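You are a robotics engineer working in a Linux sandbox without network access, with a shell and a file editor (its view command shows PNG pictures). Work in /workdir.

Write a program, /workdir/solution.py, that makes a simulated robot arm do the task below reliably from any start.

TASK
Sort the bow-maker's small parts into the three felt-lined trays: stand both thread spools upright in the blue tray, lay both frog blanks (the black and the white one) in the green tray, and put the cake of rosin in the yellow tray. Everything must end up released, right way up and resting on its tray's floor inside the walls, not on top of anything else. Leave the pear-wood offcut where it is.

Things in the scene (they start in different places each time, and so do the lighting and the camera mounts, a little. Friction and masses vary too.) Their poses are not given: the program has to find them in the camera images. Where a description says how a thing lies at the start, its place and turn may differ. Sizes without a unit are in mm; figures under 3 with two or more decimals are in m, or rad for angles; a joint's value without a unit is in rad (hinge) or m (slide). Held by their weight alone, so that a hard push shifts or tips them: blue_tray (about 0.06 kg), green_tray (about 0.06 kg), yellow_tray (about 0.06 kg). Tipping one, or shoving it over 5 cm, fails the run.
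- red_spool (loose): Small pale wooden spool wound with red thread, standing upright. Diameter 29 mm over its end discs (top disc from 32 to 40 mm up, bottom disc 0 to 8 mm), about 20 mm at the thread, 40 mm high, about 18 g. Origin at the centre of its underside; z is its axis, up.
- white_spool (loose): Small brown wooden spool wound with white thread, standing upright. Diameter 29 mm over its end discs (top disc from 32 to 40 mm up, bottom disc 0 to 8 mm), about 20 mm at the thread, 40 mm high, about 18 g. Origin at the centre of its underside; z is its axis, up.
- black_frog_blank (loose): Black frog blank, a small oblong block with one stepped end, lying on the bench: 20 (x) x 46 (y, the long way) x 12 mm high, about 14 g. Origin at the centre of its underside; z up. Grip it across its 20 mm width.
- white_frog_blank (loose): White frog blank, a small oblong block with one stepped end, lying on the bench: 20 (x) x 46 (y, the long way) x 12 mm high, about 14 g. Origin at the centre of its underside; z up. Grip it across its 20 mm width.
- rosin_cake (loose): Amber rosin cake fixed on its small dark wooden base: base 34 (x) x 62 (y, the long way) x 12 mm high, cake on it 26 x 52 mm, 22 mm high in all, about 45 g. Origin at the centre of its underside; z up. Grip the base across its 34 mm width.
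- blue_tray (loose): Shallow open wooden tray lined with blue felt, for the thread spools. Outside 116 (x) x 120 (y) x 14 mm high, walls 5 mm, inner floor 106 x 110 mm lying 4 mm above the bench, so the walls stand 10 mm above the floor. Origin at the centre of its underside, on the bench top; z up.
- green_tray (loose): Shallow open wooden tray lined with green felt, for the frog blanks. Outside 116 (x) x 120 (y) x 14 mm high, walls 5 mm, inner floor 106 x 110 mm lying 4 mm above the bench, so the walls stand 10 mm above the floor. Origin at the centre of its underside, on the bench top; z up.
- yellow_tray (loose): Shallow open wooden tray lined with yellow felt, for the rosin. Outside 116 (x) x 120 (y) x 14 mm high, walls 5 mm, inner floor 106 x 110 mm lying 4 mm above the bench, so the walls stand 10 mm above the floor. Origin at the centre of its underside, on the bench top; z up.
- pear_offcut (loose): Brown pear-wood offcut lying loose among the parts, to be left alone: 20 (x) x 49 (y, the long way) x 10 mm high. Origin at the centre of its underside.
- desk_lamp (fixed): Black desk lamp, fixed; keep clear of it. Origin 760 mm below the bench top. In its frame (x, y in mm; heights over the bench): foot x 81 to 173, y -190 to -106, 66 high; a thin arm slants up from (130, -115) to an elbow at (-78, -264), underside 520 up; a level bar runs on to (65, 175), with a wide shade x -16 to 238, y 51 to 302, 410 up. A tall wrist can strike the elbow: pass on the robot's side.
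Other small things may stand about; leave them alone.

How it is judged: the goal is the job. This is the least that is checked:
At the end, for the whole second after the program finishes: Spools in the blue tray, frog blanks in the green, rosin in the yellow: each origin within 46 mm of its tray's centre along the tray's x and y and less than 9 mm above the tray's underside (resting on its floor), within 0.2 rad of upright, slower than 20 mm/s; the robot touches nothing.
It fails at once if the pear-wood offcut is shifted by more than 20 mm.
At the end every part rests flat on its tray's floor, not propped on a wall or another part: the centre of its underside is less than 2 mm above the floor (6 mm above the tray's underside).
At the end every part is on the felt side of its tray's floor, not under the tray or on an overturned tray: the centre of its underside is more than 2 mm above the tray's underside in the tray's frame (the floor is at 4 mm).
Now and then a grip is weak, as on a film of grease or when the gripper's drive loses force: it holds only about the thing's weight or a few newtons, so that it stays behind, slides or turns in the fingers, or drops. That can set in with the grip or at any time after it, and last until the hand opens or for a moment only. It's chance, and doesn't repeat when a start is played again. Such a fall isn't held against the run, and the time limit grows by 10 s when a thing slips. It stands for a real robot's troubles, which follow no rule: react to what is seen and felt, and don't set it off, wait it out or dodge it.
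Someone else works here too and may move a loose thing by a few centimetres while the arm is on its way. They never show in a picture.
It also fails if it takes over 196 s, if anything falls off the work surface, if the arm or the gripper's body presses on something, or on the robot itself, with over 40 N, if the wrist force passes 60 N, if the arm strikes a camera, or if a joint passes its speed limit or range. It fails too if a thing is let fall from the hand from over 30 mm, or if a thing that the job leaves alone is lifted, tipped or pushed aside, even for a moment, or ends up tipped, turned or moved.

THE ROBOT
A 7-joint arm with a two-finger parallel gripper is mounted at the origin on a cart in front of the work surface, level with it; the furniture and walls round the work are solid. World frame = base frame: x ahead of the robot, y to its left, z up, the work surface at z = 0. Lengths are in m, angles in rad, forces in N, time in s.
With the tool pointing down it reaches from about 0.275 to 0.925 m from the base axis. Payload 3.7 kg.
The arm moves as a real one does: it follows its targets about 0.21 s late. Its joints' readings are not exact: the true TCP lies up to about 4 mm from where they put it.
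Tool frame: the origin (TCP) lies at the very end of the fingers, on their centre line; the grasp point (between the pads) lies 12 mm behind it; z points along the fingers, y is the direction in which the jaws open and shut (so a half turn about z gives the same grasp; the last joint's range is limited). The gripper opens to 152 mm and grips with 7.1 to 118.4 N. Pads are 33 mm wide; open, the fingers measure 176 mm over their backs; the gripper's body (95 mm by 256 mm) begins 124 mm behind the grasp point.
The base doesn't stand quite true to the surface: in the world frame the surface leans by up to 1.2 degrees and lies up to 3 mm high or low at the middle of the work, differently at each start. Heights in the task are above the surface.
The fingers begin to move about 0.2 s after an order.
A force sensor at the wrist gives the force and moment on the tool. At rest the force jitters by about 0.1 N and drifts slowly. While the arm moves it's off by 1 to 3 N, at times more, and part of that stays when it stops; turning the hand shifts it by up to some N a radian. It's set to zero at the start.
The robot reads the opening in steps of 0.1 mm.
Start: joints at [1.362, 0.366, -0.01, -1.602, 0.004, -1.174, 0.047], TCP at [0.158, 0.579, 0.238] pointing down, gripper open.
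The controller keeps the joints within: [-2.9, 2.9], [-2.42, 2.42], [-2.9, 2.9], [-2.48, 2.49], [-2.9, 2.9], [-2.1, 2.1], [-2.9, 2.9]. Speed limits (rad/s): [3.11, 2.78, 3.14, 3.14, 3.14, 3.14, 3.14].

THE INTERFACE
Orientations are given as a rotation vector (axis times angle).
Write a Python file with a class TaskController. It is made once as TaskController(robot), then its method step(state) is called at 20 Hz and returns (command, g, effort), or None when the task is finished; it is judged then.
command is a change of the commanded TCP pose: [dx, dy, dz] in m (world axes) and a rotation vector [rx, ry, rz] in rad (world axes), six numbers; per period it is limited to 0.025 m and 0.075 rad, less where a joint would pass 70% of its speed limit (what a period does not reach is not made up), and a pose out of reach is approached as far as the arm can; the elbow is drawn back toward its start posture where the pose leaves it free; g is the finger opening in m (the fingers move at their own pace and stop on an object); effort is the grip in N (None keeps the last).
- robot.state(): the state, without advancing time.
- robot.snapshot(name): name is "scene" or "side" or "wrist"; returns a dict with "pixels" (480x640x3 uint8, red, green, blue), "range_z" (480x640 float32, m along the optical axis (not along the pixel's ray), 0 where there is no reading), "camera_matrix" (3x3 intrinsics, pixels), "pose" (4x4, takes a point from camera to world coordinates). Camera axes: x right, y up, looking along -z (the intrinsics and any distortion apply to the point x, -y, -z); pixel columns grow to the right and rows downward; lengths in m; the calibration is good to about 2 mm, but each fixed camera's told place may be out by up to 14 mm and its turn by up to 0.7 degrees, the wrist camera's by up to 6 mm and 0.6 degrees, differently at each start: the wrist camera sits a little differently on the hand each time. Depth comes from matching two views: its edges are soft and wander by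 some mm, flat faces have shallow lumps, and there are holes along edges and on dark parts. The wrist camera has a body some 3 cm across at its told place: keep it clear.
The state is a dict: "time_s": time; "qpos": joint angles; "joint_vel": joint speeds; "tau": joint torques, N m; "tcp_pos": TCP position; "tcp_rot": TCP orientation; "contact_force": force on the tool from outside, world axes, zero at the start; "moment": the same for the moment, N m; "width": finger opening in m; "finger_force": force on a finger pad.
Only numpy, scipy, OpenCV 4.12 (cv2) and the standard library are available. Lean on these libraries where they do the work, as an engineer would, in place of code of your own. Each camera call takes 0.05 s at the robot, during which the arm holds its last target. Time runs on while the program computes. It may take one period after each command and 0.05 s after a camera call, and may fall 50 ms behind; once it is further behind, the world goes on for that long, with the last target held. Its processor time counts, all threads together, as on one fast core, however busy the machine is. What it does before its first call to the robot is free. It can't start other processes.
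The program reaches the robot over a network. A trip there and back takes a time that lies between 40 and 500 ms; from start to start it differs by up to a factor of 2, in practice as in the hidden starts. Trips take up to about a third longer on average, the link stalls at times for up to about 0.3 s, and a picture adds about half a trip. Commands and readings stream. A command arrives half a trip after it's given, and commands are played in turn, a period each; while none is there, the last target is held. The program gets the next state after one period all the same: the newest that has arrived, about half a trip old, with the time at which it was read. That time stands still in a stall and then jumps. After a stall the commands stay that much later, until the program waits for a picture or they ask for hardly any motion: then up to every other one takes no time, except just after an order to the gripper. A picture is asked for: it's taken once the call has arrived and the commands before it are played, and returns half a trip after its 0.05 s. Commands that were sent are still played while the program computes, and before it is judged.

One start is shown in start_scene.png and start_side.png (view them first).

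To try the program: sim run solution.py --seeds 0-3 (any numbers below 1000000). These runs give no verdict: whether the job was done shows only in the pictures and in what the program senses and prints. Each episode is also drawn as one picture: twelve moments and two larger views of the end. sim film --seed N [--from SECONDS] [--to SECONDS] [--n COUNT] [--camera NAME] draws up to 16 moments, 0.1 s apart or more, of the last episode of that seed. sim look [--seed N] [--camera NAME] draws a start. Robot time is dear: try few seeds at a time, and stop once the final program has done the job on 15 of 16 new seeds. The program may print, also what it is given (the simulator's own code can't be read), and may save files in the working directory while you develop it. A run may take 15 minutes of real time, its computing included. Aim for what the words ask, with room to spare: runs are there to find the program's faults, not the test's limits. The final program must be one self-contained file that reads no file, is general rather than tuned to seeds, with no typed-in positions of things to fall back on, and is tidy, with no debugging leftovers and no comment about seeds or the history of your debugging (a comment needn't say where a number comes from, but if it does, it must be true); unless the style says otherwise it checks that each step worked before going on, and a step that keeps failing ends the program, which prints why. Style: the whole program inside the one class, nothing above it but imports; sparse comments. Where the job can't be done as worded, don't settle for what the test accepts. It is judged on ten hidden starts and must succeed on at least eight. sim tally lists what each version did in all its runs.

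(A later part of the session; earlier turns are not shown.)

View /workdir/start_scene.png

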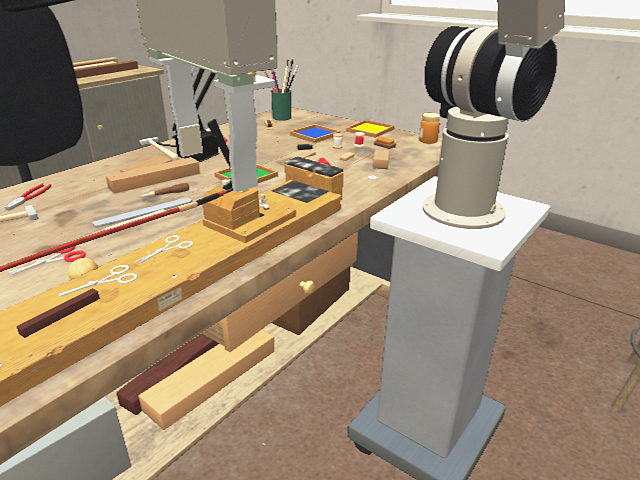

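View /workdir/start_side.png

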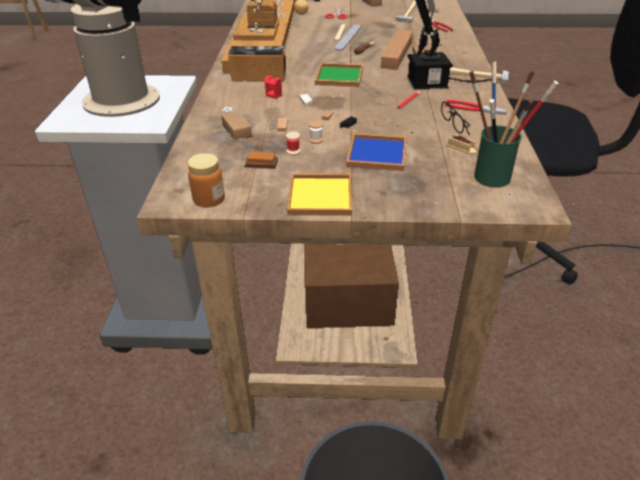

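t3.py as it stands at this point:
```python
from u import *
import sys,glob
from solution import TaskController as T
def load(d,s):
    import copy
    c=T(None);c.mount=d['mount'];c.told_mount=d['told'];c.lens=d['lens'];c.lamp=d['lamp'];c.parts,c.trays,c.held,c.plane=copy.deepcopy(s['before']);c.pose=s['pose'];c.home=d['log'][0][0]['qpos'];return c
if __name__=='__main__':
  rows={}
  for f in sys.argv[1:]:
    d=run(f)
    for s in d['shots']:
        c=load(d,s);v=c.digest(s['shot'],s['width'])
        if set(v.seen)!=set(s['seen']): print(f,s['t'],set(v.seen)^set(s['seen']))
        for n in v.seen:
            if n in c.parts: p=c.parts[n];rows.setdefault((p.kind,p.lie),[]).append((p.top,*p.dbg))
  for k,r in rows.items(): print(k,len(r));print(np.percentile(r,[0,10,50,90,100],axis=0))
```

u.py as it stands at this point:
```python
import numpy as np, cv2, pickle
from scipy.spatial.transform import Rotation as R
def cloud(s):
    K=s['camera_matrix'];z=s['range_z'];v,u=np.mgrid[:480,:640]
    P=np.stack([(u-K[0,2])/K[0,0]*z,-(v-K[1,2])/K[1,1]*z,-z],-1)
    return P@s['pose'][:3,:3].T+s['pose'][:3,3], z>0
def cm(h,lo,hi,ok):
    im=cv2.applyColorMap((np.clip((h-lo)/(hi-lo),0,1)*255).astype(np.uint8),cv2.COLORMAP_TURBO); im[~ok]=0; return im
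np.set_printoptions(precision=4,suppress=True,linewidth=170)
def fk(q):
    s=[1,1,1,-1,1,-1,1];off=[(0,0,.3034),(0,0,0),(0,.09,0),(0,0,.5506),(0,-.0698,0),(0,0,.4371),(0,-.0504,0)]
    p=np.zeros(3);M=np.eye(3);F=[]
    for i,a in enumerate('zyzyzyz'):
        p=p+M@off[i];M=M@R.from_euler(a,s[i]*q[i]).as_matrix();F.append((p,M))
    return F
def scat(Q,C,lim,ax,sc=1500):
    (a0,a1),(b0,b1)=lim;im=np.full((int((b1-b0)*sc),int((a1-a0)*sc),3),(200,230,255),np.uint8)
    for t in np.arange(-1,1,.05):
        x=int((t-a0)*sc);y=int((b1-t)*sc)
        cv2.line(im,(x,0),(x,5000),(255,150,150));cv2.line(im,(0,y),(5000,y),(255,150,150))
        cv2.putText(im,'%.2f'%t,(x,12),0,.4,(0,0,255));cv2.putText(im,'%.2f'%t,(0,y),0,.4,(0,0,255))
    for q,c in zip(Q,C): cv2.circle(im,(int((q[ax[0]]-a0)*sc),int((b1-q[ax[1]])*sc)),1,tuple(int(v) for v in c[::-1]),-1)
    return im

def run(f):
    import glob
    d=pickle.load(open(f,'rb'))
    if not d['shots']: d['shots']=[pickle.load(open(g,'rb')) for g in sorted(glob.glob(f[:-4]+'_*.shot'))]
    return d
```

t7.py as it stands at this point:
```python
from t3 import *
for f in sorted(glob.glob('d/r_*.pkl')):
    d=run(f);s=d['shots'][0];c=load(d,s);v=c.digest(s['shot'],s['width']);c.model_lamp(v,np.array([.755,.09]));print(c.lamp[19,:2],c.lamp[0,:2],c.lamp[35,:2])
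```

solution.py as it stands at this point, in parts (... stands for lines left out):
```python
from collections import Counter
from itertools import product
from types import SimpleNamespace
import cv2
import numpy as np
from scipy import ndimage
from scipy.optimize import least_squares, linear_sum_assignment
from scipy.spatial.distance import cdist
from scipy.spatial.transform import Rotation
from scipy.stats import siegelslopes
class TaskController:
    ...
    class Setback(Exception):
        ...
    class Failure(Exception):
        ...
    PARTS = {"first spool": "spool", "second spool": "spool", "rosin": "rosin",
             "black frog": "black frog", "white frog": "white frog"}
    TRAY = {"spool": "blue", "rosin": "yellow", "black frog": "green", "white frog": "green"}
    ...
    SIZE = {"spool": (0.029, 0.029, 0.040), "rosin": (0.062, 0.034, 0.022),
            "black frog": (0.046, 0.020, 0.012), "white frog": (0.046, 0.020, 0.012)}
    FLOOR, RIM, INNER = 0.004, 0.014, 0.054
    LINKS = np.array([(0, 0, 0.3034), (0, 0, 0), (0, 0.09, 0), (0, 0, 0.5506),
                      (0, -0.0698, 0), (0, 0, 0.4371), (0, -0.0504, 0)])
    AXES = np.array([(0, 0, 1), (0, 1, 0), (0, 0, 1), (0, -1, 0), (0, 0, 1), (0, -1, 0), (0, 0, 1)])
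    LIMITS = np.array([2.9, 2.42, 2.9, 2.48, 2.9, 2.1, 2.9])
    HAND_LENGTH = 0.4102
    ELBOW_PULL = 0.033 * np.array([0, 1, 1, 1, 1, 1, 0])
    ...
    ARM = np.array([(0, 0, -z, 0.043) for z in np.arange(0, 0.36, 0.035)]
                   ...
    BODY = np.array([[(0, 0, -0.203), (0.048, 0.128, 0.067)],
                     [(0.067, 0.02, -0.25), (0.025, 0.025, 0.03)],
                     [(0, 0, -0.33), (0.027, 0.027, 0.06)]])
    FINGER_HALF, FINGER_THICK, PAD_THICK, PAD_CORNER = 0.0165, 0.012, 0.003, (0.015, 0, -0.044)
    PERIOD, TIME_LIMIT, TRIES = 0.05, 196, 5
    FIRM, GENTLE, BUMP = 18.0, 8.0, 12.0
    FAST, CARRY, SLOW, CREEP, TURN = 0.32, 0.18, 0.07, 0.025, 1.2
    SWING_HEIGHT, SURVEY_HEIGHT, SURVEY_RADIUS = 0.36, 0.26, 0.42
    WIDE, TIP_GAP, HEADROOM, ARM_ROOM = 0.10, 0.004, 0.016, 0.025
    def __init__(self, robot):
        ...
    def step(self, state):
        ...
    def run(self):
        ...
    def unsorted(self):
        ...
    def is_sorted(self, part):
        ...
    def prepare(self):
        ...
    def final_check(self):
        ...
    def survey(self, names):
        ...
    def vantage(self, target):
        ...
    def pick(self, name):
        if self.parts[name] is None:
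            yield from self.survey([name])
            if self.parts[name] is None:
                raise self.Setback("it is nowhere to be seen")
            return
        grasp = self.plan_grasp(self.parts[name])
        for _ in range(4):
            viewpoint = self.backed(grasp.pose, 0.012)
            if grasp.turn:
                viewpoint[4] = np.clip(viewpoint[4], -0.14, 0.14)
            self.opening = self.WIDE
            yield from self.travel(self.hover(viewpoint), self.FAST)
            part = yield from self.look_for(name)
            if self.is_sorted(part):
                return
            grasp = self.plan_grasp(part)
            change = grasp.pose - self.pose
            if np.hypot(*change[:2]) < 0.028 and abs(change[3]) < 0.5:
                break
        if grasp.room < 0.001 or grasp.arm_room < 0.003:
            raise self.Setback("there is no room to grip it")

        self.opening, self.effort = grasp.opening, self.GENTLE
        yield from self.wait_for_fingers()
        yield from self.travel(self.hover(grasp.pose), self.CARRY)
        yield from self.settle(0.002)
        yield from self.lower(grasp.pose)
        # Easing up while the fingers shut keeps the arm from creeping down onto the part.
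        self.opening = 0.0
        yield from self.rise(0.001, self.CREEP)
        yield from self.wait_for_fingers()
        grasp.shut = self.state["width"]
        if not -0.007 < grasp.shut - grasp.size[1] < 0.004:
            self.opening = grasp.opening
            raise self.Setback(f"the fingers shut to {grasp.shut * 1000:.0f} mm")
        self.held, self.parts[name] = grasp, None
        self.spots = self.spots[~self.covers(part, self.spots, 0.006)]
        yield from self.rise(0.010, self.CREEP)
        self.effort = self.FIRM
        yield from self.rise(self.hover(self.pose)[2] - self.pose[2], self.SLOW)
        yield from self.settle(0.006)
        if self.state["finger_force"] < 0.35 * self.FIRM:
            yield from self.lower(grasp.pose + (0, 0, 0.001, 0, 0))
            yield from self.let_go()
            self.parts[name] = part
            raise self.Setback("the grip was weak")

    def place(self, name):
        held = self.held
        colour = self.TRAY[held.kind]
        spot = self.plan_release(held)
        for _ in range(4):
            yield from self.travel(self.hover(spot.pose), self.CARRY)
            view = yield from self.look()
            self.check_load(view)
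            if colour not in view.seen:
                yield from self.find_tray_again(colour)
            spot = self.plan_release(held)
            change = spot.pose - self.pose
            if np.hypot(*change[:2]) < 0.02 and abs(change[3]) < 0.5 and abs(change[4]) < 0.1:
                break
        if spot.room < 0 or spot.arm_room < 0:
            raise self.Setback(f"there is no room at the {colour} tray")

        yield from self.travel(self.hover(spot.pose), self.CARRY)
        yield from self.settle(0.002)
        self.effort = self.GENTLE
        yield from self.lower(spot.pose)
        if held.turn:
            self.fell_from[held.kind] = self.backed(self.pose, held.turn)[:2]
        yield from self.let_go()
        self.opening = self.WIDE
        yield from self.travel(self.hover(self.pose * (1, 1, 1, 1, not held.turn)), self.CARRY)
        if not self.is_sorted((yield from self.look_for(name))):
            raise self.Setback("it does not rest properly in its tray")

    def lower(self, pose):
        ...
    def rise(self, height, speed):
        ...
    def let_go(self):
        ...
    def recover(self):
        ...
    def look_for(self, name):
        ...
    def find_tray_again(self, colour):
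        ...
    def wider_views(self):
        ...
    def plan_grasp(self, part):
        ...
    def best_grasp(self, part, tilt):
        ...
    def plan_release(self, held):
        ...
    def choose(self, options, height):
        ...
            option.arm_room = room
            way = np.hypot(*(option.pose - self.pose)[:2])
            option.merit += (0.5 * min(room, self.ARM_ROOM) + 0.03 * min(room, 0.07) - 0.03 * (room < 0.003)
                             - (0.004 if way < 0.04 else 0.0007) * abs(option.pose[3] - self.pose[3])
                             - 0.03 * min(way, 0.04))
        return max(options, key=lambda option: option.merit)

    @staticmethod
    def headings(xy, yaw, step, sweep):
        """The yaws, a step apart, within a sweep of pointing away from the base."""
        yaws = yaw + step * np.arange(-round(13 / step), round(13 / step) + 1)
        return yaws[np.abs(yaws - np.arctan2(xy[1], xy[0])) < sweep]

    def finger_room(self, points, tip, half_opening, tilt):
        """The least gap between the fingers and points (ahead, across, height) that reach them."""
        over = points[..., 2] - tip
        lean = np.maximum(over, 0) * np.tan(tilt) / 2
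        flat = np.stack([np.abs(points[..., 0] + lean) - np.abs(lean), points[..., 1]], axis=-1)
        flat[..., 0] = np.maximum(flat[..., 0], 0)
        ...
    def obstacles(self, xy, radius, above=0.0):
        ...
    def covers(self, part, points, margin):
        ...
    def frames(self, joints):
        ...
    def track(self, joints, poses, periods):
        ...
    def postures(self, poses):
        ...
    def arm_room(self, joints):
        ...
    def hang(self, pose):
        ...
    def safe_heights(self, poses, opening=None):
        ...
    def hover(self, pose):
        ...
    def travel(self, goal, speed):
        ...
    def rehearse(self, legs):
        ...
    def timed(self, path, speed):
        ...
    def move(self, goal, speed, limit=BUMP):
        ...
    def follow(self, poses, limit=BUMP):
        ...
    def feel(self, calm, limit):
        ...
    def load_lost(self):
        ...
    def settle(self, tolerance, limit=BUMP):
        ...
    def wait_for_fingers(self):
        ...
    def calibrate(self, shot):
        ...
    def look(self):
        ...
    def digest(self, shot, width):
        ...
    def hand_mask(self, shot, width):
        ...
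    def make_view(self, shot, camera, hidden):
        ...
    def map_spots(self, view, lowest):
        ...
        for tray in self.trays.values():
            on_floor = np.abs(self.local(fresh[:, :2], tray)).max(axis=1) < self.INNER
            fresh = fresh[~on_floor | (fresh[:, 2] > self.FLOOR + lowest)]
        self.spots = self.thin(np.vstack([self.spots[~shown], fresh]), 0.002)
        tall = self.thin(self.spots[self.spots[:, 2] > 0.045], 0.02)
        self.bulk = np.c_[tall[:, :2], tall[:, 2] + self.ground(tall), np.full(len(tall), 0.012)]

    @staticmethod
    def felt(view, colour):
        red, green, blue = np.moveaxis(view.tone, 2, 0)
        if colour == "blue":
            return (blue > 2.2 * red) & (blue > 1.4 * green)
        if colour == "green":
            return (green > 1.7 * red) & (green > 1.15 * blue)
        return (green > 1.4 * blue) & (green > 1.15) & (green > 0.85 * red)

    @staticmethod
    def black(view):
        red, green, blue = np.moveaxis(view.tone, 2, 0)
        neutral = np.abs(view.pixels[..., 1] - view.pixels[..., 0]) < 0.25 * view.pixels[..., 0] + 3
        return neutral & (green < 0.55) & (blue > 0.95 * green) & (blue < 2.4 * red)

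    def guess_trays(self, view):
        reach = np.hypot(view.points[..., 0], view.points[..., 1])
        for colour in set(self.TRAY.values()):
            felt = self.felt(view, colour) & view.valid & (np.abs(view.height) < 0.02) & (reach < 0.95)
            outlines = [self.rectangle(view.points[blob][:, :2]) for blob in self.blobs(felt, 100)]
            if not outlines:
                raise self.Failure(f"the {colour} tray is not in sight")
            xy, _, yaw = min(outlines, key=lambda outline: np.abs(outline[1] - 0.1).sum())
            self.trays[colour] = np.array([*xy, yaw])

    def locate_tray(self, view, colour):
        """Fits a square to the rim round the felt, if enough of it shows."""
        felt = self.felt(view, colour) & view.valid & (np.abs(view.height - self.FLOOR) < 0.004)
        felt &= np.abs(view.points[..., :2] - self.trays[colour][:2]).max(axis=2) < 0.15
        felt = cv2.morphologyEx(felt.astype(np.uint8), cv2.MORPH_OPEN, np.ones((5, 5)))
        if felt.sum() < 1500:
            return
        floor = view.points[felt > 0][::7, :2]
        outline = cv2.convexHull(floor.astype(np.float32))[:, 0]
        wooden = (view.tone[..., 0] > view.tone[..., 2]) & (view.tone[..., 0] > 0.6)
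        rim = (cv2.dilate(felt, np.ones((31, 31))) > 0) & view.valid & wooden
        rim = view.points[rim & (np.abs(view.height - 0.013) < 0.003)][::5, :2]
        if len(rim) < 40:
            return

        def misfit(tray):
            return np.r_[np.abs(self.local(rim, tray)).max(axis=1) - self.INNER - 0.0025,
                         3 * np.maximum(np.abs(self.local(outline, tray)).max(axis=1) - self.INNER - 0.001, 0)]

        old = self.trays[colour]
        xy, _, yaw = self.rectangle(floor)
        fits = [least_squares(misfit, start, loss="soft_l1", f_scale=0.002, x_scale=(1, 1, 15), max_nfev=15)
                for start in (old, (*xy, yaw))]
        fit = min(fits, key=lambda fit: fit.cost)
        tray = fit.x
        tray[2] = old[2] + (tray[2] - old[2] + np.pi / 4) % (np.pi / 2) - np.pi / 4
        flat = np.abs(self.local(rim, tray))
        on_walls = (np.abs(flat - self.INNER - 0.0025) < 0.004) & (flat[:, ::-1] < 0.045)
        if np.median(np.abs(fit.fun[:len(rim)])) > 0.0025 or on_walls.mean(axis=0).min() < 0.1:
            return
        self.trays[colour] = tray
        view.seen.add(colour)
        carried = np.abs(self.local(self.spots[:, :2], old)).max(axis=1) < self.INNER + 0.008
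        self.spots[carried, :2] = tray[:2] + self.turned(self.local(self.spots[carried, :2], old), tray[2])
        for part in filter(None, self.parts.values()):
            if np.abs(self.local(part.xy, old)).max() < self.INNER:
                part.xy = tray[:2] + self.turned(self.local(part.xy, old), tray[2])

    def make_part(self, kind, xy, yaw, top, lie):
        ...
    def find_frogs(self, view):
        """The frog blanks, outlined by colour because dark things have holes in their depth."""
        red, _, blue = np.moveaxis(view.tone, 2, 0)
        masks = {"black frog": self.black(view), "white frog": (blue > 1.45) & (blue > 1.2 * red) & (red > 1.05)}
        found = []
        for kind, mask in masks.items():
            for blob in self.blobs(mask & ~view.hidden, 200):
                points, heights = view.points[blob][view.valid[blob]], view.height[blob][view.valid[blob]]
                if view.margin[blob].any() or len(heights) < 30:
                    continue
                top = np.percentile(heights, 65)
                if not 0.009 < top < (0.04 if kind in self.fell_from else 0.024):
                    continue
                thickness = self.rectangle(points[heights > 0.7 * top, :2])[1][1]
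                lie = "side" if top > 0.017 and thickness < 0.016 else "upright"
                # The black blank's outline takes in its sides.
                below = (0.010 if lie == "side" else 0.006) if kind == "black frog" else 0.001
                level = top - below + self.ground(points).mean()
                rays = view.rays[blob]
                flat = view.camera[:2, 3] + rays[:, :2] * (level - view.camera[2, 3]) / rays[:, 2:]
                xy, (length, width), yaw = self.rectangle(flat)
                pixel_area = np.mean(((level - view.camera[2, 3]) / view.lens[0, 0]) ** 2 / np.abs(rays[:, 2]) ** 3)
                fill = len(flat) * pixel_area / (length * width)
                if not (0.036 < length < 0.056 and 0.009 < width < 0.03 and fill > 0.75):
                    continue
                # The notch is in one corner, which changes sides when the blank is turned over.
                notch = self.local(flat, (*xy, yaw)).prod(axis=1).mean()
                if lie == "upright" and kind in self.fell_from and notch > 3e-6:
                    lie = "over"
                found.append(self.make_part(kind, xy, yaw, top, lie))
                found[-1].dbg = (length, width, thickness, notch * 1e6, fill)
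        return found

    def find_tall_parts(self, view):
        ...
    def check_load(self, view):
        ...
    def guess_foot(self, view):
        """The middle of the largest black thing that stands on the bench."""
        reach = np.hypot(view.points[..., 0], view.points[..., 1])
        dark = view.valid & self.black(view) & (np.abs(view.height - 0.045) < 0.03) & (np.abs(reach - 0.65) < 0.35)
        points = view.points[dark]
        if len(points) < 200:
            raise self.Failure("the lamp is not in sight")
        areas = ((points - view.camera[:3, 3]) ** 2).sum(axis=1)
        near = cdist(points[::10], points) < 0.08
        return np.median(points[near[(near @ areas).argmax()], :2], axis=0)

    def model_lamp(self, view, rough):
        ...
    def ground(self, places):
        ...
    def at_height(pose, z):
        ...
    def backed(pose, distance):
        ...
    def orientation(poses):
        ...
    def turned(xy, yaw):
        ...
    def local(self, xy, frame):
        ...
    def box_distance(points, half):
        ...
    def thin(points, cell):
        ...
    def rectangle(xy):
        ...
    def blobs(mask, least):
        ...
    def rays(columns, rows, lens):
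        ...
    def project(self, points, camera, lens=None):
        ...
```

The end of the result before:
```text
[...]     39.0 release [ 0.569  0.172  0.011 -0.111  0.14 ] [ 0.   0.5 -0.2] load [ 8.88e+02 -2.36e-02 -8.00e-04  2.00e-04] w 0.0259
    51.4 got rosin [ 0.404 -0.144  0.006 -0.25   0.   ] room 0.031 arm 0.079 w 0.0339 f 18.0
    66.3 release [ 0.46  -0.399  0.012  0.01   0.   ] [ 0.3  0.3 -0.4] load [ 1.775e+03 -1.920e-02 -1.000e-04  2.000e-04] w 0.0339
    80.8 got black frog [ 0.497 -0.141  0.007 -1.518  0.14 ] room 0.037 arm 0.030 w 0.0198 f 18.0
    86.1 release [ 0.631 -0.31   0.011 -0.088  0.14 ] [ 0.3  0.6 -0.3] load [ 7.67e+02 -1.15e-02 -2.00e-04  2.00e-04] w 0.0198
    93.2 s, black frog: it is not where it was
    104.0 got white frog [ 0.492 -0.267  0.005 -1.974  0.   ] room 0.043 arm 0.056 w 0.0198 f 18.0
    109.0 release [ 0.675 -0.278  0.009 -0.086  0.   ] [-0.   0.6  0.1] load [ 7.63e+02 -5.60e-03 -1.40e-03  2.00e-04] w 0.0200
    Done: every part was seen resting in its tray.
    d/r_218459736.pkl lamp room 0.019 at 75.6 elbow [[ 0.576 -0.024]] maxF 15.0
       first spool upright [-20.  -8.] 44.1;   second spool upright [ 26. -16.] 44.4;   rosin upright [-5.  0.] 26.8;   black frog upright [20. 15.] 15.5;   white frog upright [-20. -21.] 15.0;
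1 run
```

```bash
cd /workdir; cat > t8.py <<'E'
from t3 import *
d=run(sys.argv[1]);o=[]
for t in map(float,sys.argv[2:]):
    s=min(d['shots'],key=lambda s:abs(s['t']-t));c=load(d,s);c.spots=s['spots'].astype(float);v=c.digest(s['shot'],s['width'])
    im=s['shot']['pixels'][...,::-1].copy();m=im.copy();m[v.margin]//=2;m[c.black(v)]=(0,0,255)
    print(s['t'],v.seen,c.plane,[(n,c.parts[n]) for n in v.seen if n in c.parts])
    o.append(np.hstack([im,cm(v.height,-.005,.03,v.valid),m])[:350])
cv2.imwrite('m.png',np.vstack(o))
E
python3 -c "
from u import *
print([(round(s['t'],1),s['seen']) for s in run('d/r_218459736.pkl')['shots']])"; python3 t8.py d/r_218459736.pkl 54 56 89 91
```

View /workdir/m.png

```text
[(4.4, {'green'}), (6.4, {'blue'}), (8.6, {'yellow', 'first spool', 'blue', 'second spool', 'rosin', 'white frog', 'black frog'}), (11.6, {'first spool', 'green'}), (20.5, {'blue'}), (26.6, {'first spool', 'blue'}), (28.6, {'second spool', 'black frog', 'blue'}), (36.3, {'blue'}), (42.0, {'first spool', 'blue'}), (43.5, {'second spool', 'first spool', 'blue'}), (45.8, {'white frog', 'rosin', 'black frog'}), (53.6, {'white frog'}), (54.9, {'yellow', 'white frog'}), (56.4, {'white frog'}), (57.8, {'yellow'}), (59.2, {'white frog'}), (60.6, {'yellow'}), (62.0, {'white frog'}), (63.4, {'yellow'}), (69.2, {'white frog'}), (71.2, {'yellow', 'white frog', 'rosin'}), (75.1, {'green', 'black frog'}), (83.6, {'green'}), (88.5, {'green'}), (91.0, {'green'}), (92.7, {'green'}), (93.2, {'green'}), (95.7, {'white frog', 'green', 'rosin', 'black frog'}), (98.7, {'white frog', 'green'}), (106.8, {'green'}), (111.4, {'white frog', 'green'}), (113.9, {'white frog', 'green', 'rosin', 'black frog'}), (115.3, {'blue', 'rosin', 'white frog', 'green', 'black frog'}), (117.2, {'yellow', 'rosin', 'blue'}), (119.2, {'white frog', 'green', 'rosin', 'black frog'}), (122.1, {'second spool', 'first spool', 'blue'})]
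53.5833 {'white frog'} [-0.0146 -0.0025  0.0076] [('white frog', namespace(kind='white frog', xy=array([ 0.4896, -0.2676]), yaw=np.float64(1.1724458841049699), top=np.float64(0.011540473612287586), lie='upright', size=(0.046, 0.02, 0.012), dbg=(np.float64(0.04525350570678711), np.float64(0.020448211669921876), np.float64(0.020514249801635742), np.float64(-7.044390358075638), np.float64(0.8805534877640406))))]
56.3833 {'white frog'} [-0.0141 -0.0022  0.0074] [('white frog', namespace(kind='white frog', xy=array([ 0.4896, -0.2676]), yaw=np.float64(1.167845805954076), top=np.float64(0.01144608959330871), lie='upright', size=(0.046, 0.02, 0.012), dbg=(np.float64(0.04537444686889648), np.float64(0.020541481018066406), np.float64(0.0208516731262207), np.float64(-7.095494020071329), np.float64(0.8807062334811502))))]
88.4833 {'green'} [-0.0141 -0.0034  0.0069] []
90.9667 {'green'} [-0.0135 -0.0036  0.0066] []
```

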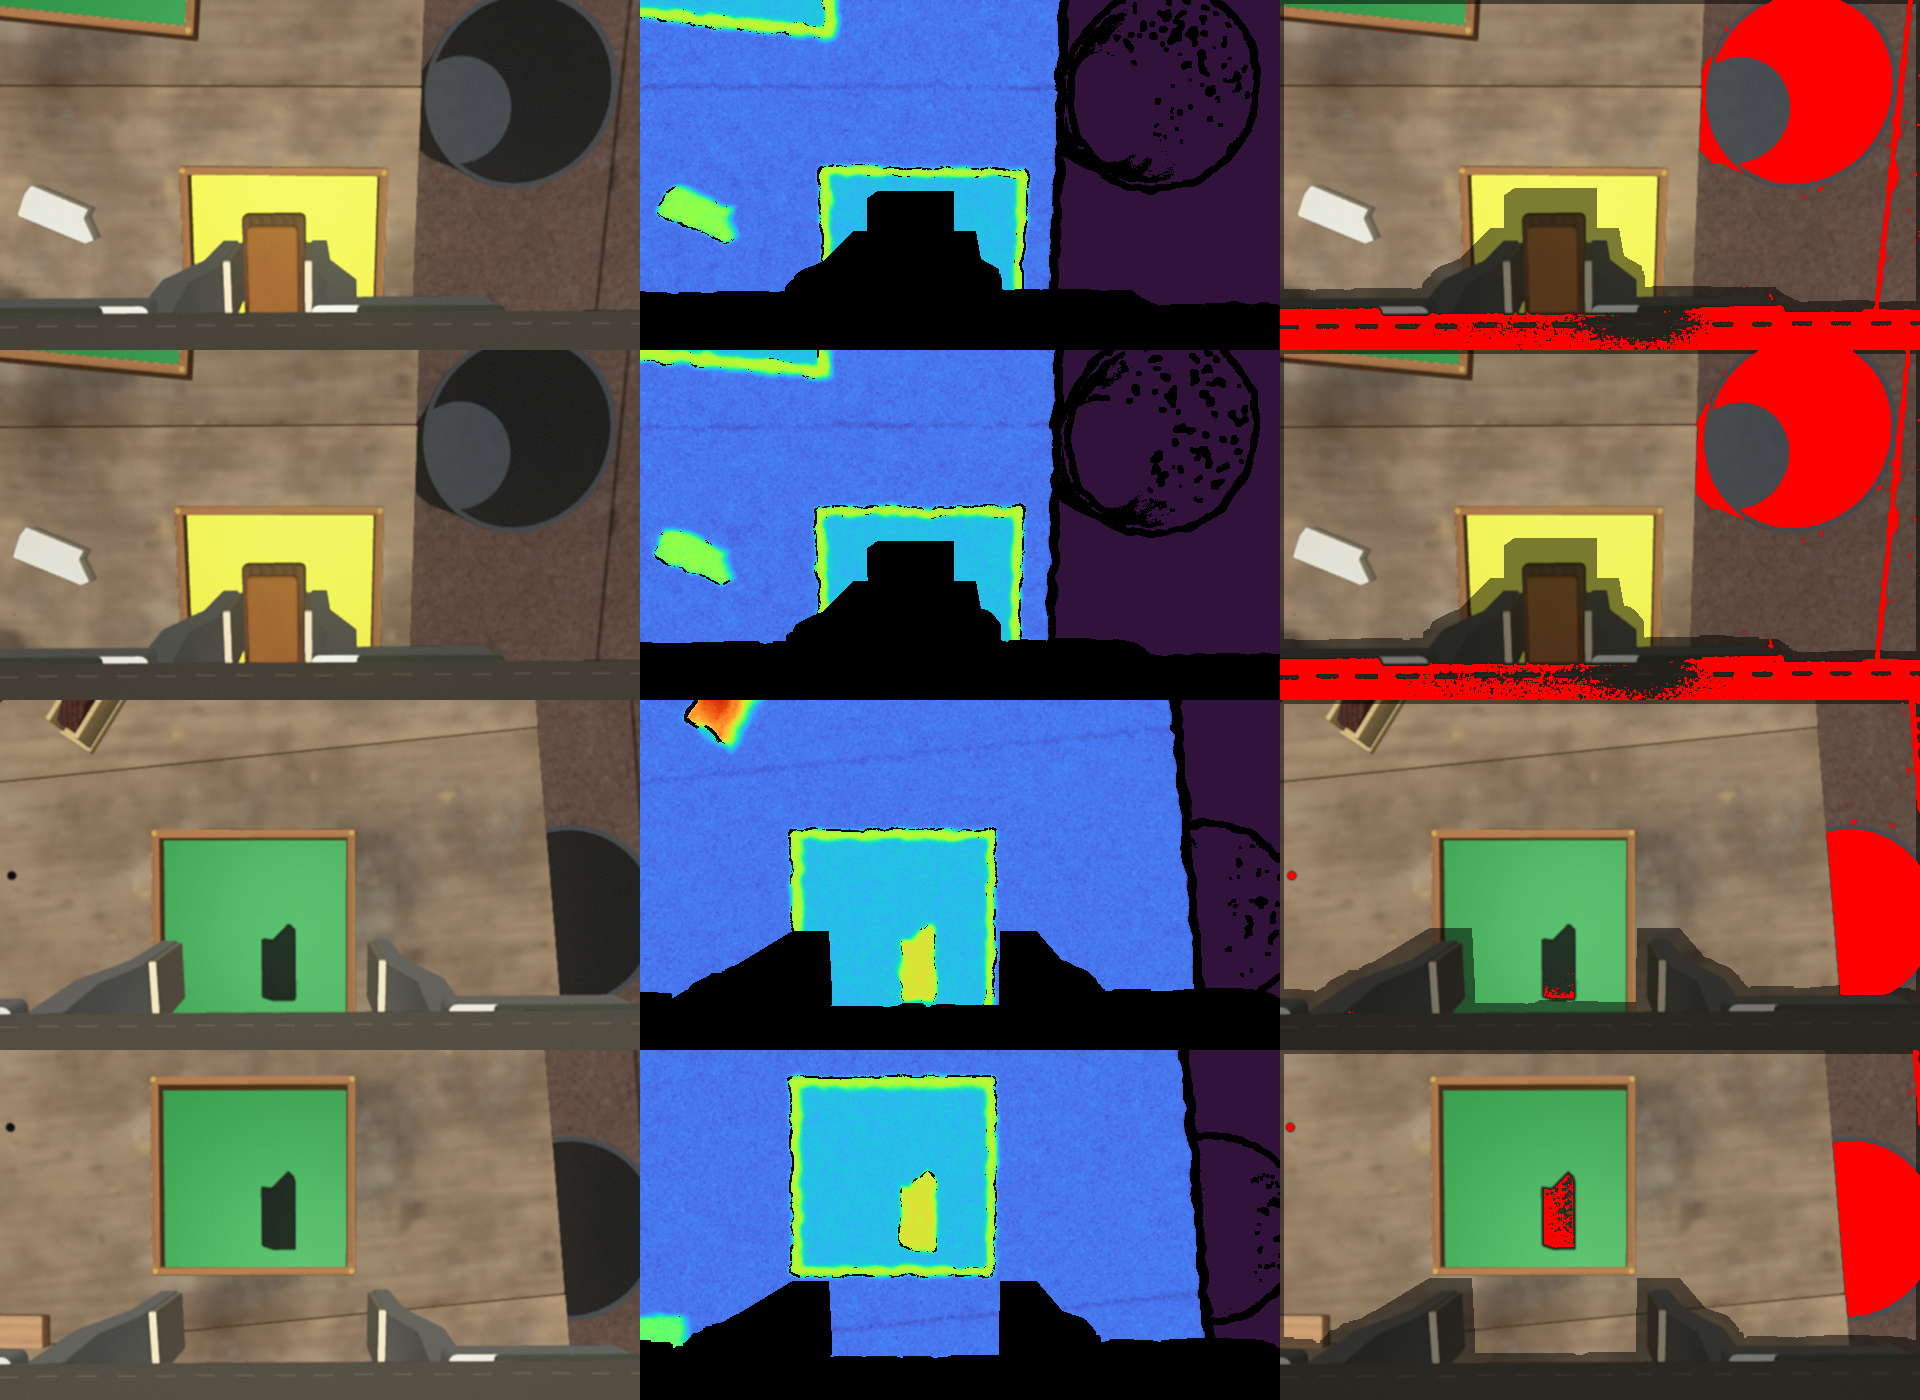

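```bash
cd /workdir; cat > t9.py <<'E'
from t3 import *
import solution
from scipy.optimize import least_squares as L
def spy(f,x0,**k):
    r=L(f,x0,**k);print('   start',np.round(x0,3),'->',r.x.round(4),'n',len(r.fun),'cost %.2e'%r.cost,'med %.4f'%np.median(np.abs(r.fun)),r.nfev);return r
solution.least_squares=spy
d=run(sys.argv[1])
for t in map(float,sys.argv[3:]):
    s=min(d['shots'],key=lambda s:abs(s['t']-t));c=load(d,s);hand=s['shot']['pose']@np.linalg.inv(c.told_mount)
    v=c.make_view(s['shot'],hand@c.mount,c.hand_mask(s['shot'],s['width']));col=sys.argv[2]
    print(s['t'],(c.felt(v,col)&v.valid).sum(),v.tone[190,210]);c.locate_tray(v,col);print(v.seen)
E
python3 t9.py d/r_218459736.pkl yellow 8.6 53.6 54.9 69.2 71.2 95.7 113.9 115.3 117.2 119.2
```

```text
8.6 11746 [1.1274 1.1269 1.1121]
   start [ 0.458 -0.407  0.01 ] -> [ 0.4655 -0.3976  0.014 ] n 413 cost 6.51e-04 med 0.0015 10
   start [ 0.466 -0.399  1.584] -> [ 0.4655 -0.3976  1.5848] n 413 cost 6.51e-04 med 0.0015 6
{'yellow'}
53.5833 11687 [1.6871 1.9762 0.9505]
   start [ 0.466 -0.398  0.014] -> [ 0.5532 -0.3805  0.2166] n 1019 cost 3.80e-02 med 0.0136 15
   start [ 0.531 -0.354  0.852] -> [ 0.5538 -0.3584  0.3111] n 1019 cost 3.41e-02 med 0.0136 15
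set()
54.9417 28075 [1.7266 2.0336 0.9368]
   start [ 0.466 -0.398  0.014] -> [ 0.4601 -0.3992  0.0065] n 1042 cost 9.22e-04 med 0.0011 8
   start [ 0.462 -0.399  1.571] -> [ 0.4601 -0.3992  1.5773] n 1042 cost 9.22e-04 med 0.0011 5
{'yellow'}
69.2083 20185 [1.741  2.0678 0.9579]
   start [ 0.46  -0.399  0.01 ] -> [ 0.4699 -0.3886 -0.2729] n 1004 cost 4.82e-02 med 0.0147 15
   start [ 0.523 -0.383  0.32 ] -> [ 0.5495 -0.386   0.2715] n 1004 cost 2.67e-02 med 0.0108 15
set()
71.15 18922 [1.4604 1.7227 0.7684]
   start [ 0.46  -0.399  0.01 ] -> [ 0.4611 -0.399  -0.0054] n 931 cost 1.00e-02 med 0.0015 5
   start [ 0.461 -0.399  1.575] -> [ 0.4611 -0.399   1.5654] n 931 cost 1.00e-02 med 0.0015 5
{'yellow'}
95.7083 12311 [0.9635 0.9573 0.9565]
   start [ 0.461 -0.399 -0.005] -> [ 0.4655 -0.3999 -0.0507] n 411 cost 1.14e-02 med 0.0032 8
   start [ 0.512 -0.396  0.058] -> [ 0.4659 -0.4003 -0.0652] n 411 cost 1.14e-02 med 0.0036 13
set()
113.925 11592 [0.9635 0.9573 0.9565]
   start [ 0.461 -0.399 -0.005] -> [ 0.4656 -0.3992 -0.0326] n 427 cost 1.20e-02 med 0.0026 6
   start [ 0.512 -0.396  0.061] -> [ 0.4656 -0.3992 -0.0326] n 427 cost 1.20e-02 med 0.0026 11
set()
115.2833 11956 [1.    1.    0.989]
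   start [ 0.461 -0.399 -0.005] -> [ 0.4671 -0.3998 -0.0588] n 435 cost 1.36e-02 med 0.0034 7
   start [ 0.513 -0.396  0.073] -> [ 0.4671 -0.3998 -0.0588] n 435 cost 1.36e-02 med 0.0034 13
set()
117.1583 9300 [1.1282 1.1269 1.1028]
   start [ 0.461 -0.399 -0.005] -> [ 0.4656 -0.3969  0.0075] n 522 cost 6.97e-03 med 0.0020 6
   start [ 0.466 -0.398  1.592] -> [ 0.4656 -0.3969  1.5783] n 522 cost 6.97e-03 med 0.0020 5
{'yellow'}
119.2333 11297 [1.1133 1.1328 1.1569]
   start [ 0.466 -0.397  0.007] -> [ 0.4708 -0.4023 -0.1915] n 361 cost 1.30e-02 med 0.0093 13
   start [ 0.513 -0.391  0.157] -> [ 0.471  -0.4023 -0.1942] n 361 cost 1.30e-02 med 0.0094 15
set()
```

```bash
cd /workdir; cat > e5.py <<'E'
exec(open('ed.py').read())
rep("        return (green > 1.4 * blue) & (green > 1.15) & (green > 0.85 * red)","        return (green > 1.35 * blue) & (red > 1.25 * blue) & (green > 1.1) & (green > 0.85 * red)")
span("    def black(view):","    def guess_trays",'''    def black(view, tint):
        """Dark pixels that are grey to within a tint, which bright felt nearby may give them."""
        red, green, blue = np.moveaxis(view.pixels, 2, 0)
        _, dark_green, dark_blue = np.moveaxis(view.tone, 2, 0)
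        grey = (np.abs(green - red) < tint * red + 3) & (np.abs(blue - green) < tint * green + 5)
        return grey & (dark_green < 0.55) & (dark_blue > 0.9 * dark_green)

''')
rep('"black frog": self.black(view),','"black frog": self.black(view, 0.55),')
s=s.replace("self.black(view)","self.black(view, 0.25)")
rep("if felt.sum() < 1500:","if felt.sum() < 800:")
rep("self.backed(grasp.pose, 0.012)","self.backed(grasp.pose, 0.018)")
rep('''            grasp = self.plan_grasp(part)
            change = grasp.pose - self.pose
            if np.hypot(*change[:2]) < 0.028 and abs(change[3]) < 0.5:
                break
''','''            expected, grasp = grasp.pose, self.plan_grasp(part)
            if self.alike(grasp.pose, expected):
                break
''')
rep('''            yield from self.travel(self.hover(spot.pose), self.CARRY)
            view =''','''            yield from self.travel(self.hover(self.backed(spot.pose, 0.018)), self.CARRY)
            view =''')
rep('''            spot = self.plan_release(held)
            change = spot.pose - self.pose
            if np.hypot(*change[:2]) < 0.02 and abs(change[3]) < 0.5 and abs(change[4]) < 0.1:
                break
''','''            expected, spot = spot.pose, self.plan_release(held)
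            if self.alike(spot.pose, expected):
                break
''')
rep('''        yield from self.travel(self.hover(self.pose * (1, 1, 1, 1, not held.turn)), self.CARRY)
''','''        viewpoint = self.backed(self.pose, 0.018)
        if held.turn:
            viewpoint[4] = np.clip(viewpoint[4], -0.14, 0.14)
        yield from self.travel(self.hover(self.pose), self.CARRY)
        yield from self.travel(self.hover(viewpoint), self.CARRY)
''')
rep('''    @staticmethod
    def backed''','''    @staticmethod
    def alike(pose, other):
        return np.hypot(*(pose - other)[:2]) < 0.018 and abs(pose[3] - other[3]) < 0.6

    @staticmethod
    def backed''')
save()
E
python3 e5.py; sed -i 's/c.black(v)/c.black(v,.55)/' t8.py; python3 t3.py d/r_*.pkl; python3 t7.py | head -3; OMP_NUM_THREADS=1 python3 t1.py 2>&1 | grep ==; python3 t9.py d/r_218459736.pkl yellow  53.6 69.2 95.7 119.2
```

```text
d/r_217972232.pkl 4.4667 {'white frog'}
d/r_217974723.pkl 4.4833 {'white frog'}
d/r_217974723.pkl 73.45 {'blue'}
d/r_217979632.pkl 4.3417 {'white frog'}
d/r_218006580.pkl 11.7167 {'yellow'}
d/r_218006580.pkl 20.775 {'yellow'}
d/r_218006580.pkl 22.4917 {'yellow'}
d/r_218006580.pkl 25.4917 {'rosin'}
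d/r_218186995.pkl 71.8167 {'yellow'}
d/r_218186995.pkl 113.3333 {'yellow'}
d/r_218459736.pkl 53.5833 {'yellow'}
d/r_218459736.pkl 56.3833 {'yellow'}
d/r_218459736.pkl 59.1833 {'yellow'}
d/r_218459736.pkl 61.9583 {'yellow'}
d/r_218459736.pkl 69.2083 {'yellow'}
d/r_218459736.pkl 88.4833 {'black frog'}
d/r_218459736.pkl 90.9667 {'black frog'}
d/r_218459736.pkl 95.7083 {'yellow'}
d/r_218459736.pkl 98.7 {'yellow'}
d/r_218459736.pkl 113.925 {'yellow'}
d/r_218459736.pkl 115.2833 {'yellow'}
d/r_218459736.pkl 119.2333 {'yellow'}
('spool', 'upright') 161
[[0.0398 0.0233 0.021  1.1724 1.0902 1.0095 1.1194 1.0492 0.9904]
 [0.0401 0.0251 0.0232 1.2403 1.1298 1.0333 1.2157 1.1    1.0093]
 [0.0404 0.0267 0.025  1.3923 1.5    1.55   1.3117 1.3511 1.3654]
 [0.0443 0.0287 0.0262 1.4844 1.6286 1.6892 1.4769 1.6091 1.6667]
 [0.0445 0.0306 0.0276 1.5294 1.6911 1.7722 1.5163 1.685  1.7397]]
('white frog', 'upright') 84
[[ 0.0108  0.0441  0.0193  0.0172 -8.6704  0.8734]
 [ 0.0114  0.0445  0.0198  0.0194 -7.6239  0.8819]
 [ 0.0115  0.0451  0.0202  0.0201 -6.8607  0.8903]
 [ 0.0154  0.0455  0.0206  0.0208 -5.6882  0.9055]
 [ 0.0155  0.0474  0.0219  0.0219 -4.6416  0.9593]]
('black frog', 'upright') 102
[[  0.0105   0.0412   0.0166   0.0165 -13.3373   0.8554]
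 [  0.0112   0.043    0.0178   0.0177  -8.1673   0.878 ]
 [  0.0115   0.045    0.0196   0.0191  -6.8883   0.8914]
 [  0.0155   0.0468   0.0217   0.0208  -5.5455   0.9115]
 [  0.016    0.0489   0.0242   0.022   -1.9896   0.9334]]
('rosin', 'upright') 86
[[0.0222 0.0489 0.0243 1.069  0.8099 0.5    1.069  0.7925 0.4872]
 [0.0224 0.0509 0.0253 1.0764 0.8224 0.5176 1.0764 0.8178 0.5102]
 [0.0225 0.052  0.0262 1.1215 0.8473 0.5357 1.1146 0.8409 0.5301]
 [0.0265 0.054  0.0286 1.1666 0.8918 0.55   1.1566 0.8795 0.5443]
 [0.0268 0.0567 0.0307 1.2137 0.9259 0.5823 1.2061 0.9259 0.5823]]
[ 0.5797 -0.0287] [0.7587 0.1542] [0.6443 0.4285]
[ 0.5782 -0.0259] [0.7572 0.1569] [0.6428 0.4312]
[ 0.5769 -0.0241] [0.7558 0.1587] [0.6415 0.433 ]
== [-0.6 -0.2  2.4] [0.7553 0.0853] {'green': [0.435, -0.387, 1.472], 'blue': [0.679, -0.174, 1.596], 'yellow': [0.493, 0.147, 0.173]}
53.5833 8907 [1.6871 1.9762 0.9505]
   start [ 0.466 -0.398  0.014] -> [ 0.4602 -0.3995 -0.0025] n 611 cost 4.70e-04 med 0.0010 7
   start [ 0.48  -0.399  1.574] -> [ 0.4602 -0.3995  1.5683] n 611 cost 4.70e-04 med 0.0010 14
{'yellow'}
69.2083 19337 [1.741  2.0678 0.9579]
   start [ 0.46  -0.399  0.01 ] -> [ 0.4594 -0.3987 -0.0077] n 730 cost 1.17e-02 med 0.0015 4
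   start [ 0.472 -0.4    1.581] -> [ 0.4594 -0.3987  1.5631] n 730 cost 1.17e-02 med 0.0015 14
{'yellow'}
95.7083 7021 [0.9635 0.9573 0.9565]
   start [ 0.461 -0.399 -0.005] -> [ 0.4638 -0.3988  0.0135] n 391 cost 5.42e-03 med 0.0017 5
   start [ 0.464 -0.399  1.577] -> [ 0.4639 -0.3988  1.5834] n 391 cost 5.42e-03 med 0.0017 5
{'yellow'}
119.2333 6553 [1.1133 1.1328 1.1569]
   start [ 0.466 -0.397  0.007] -> [ 0.4632 -0.3992  0.0082] n 319 cost 4.21e-03 med 0.0017 7
   start [ 0.463 -0.398  1.581] -> [ 0.4632 -0.3992  1.579 ] n 319 cost 4.21e-03 med 0.0017 6
{'yellow'}
```

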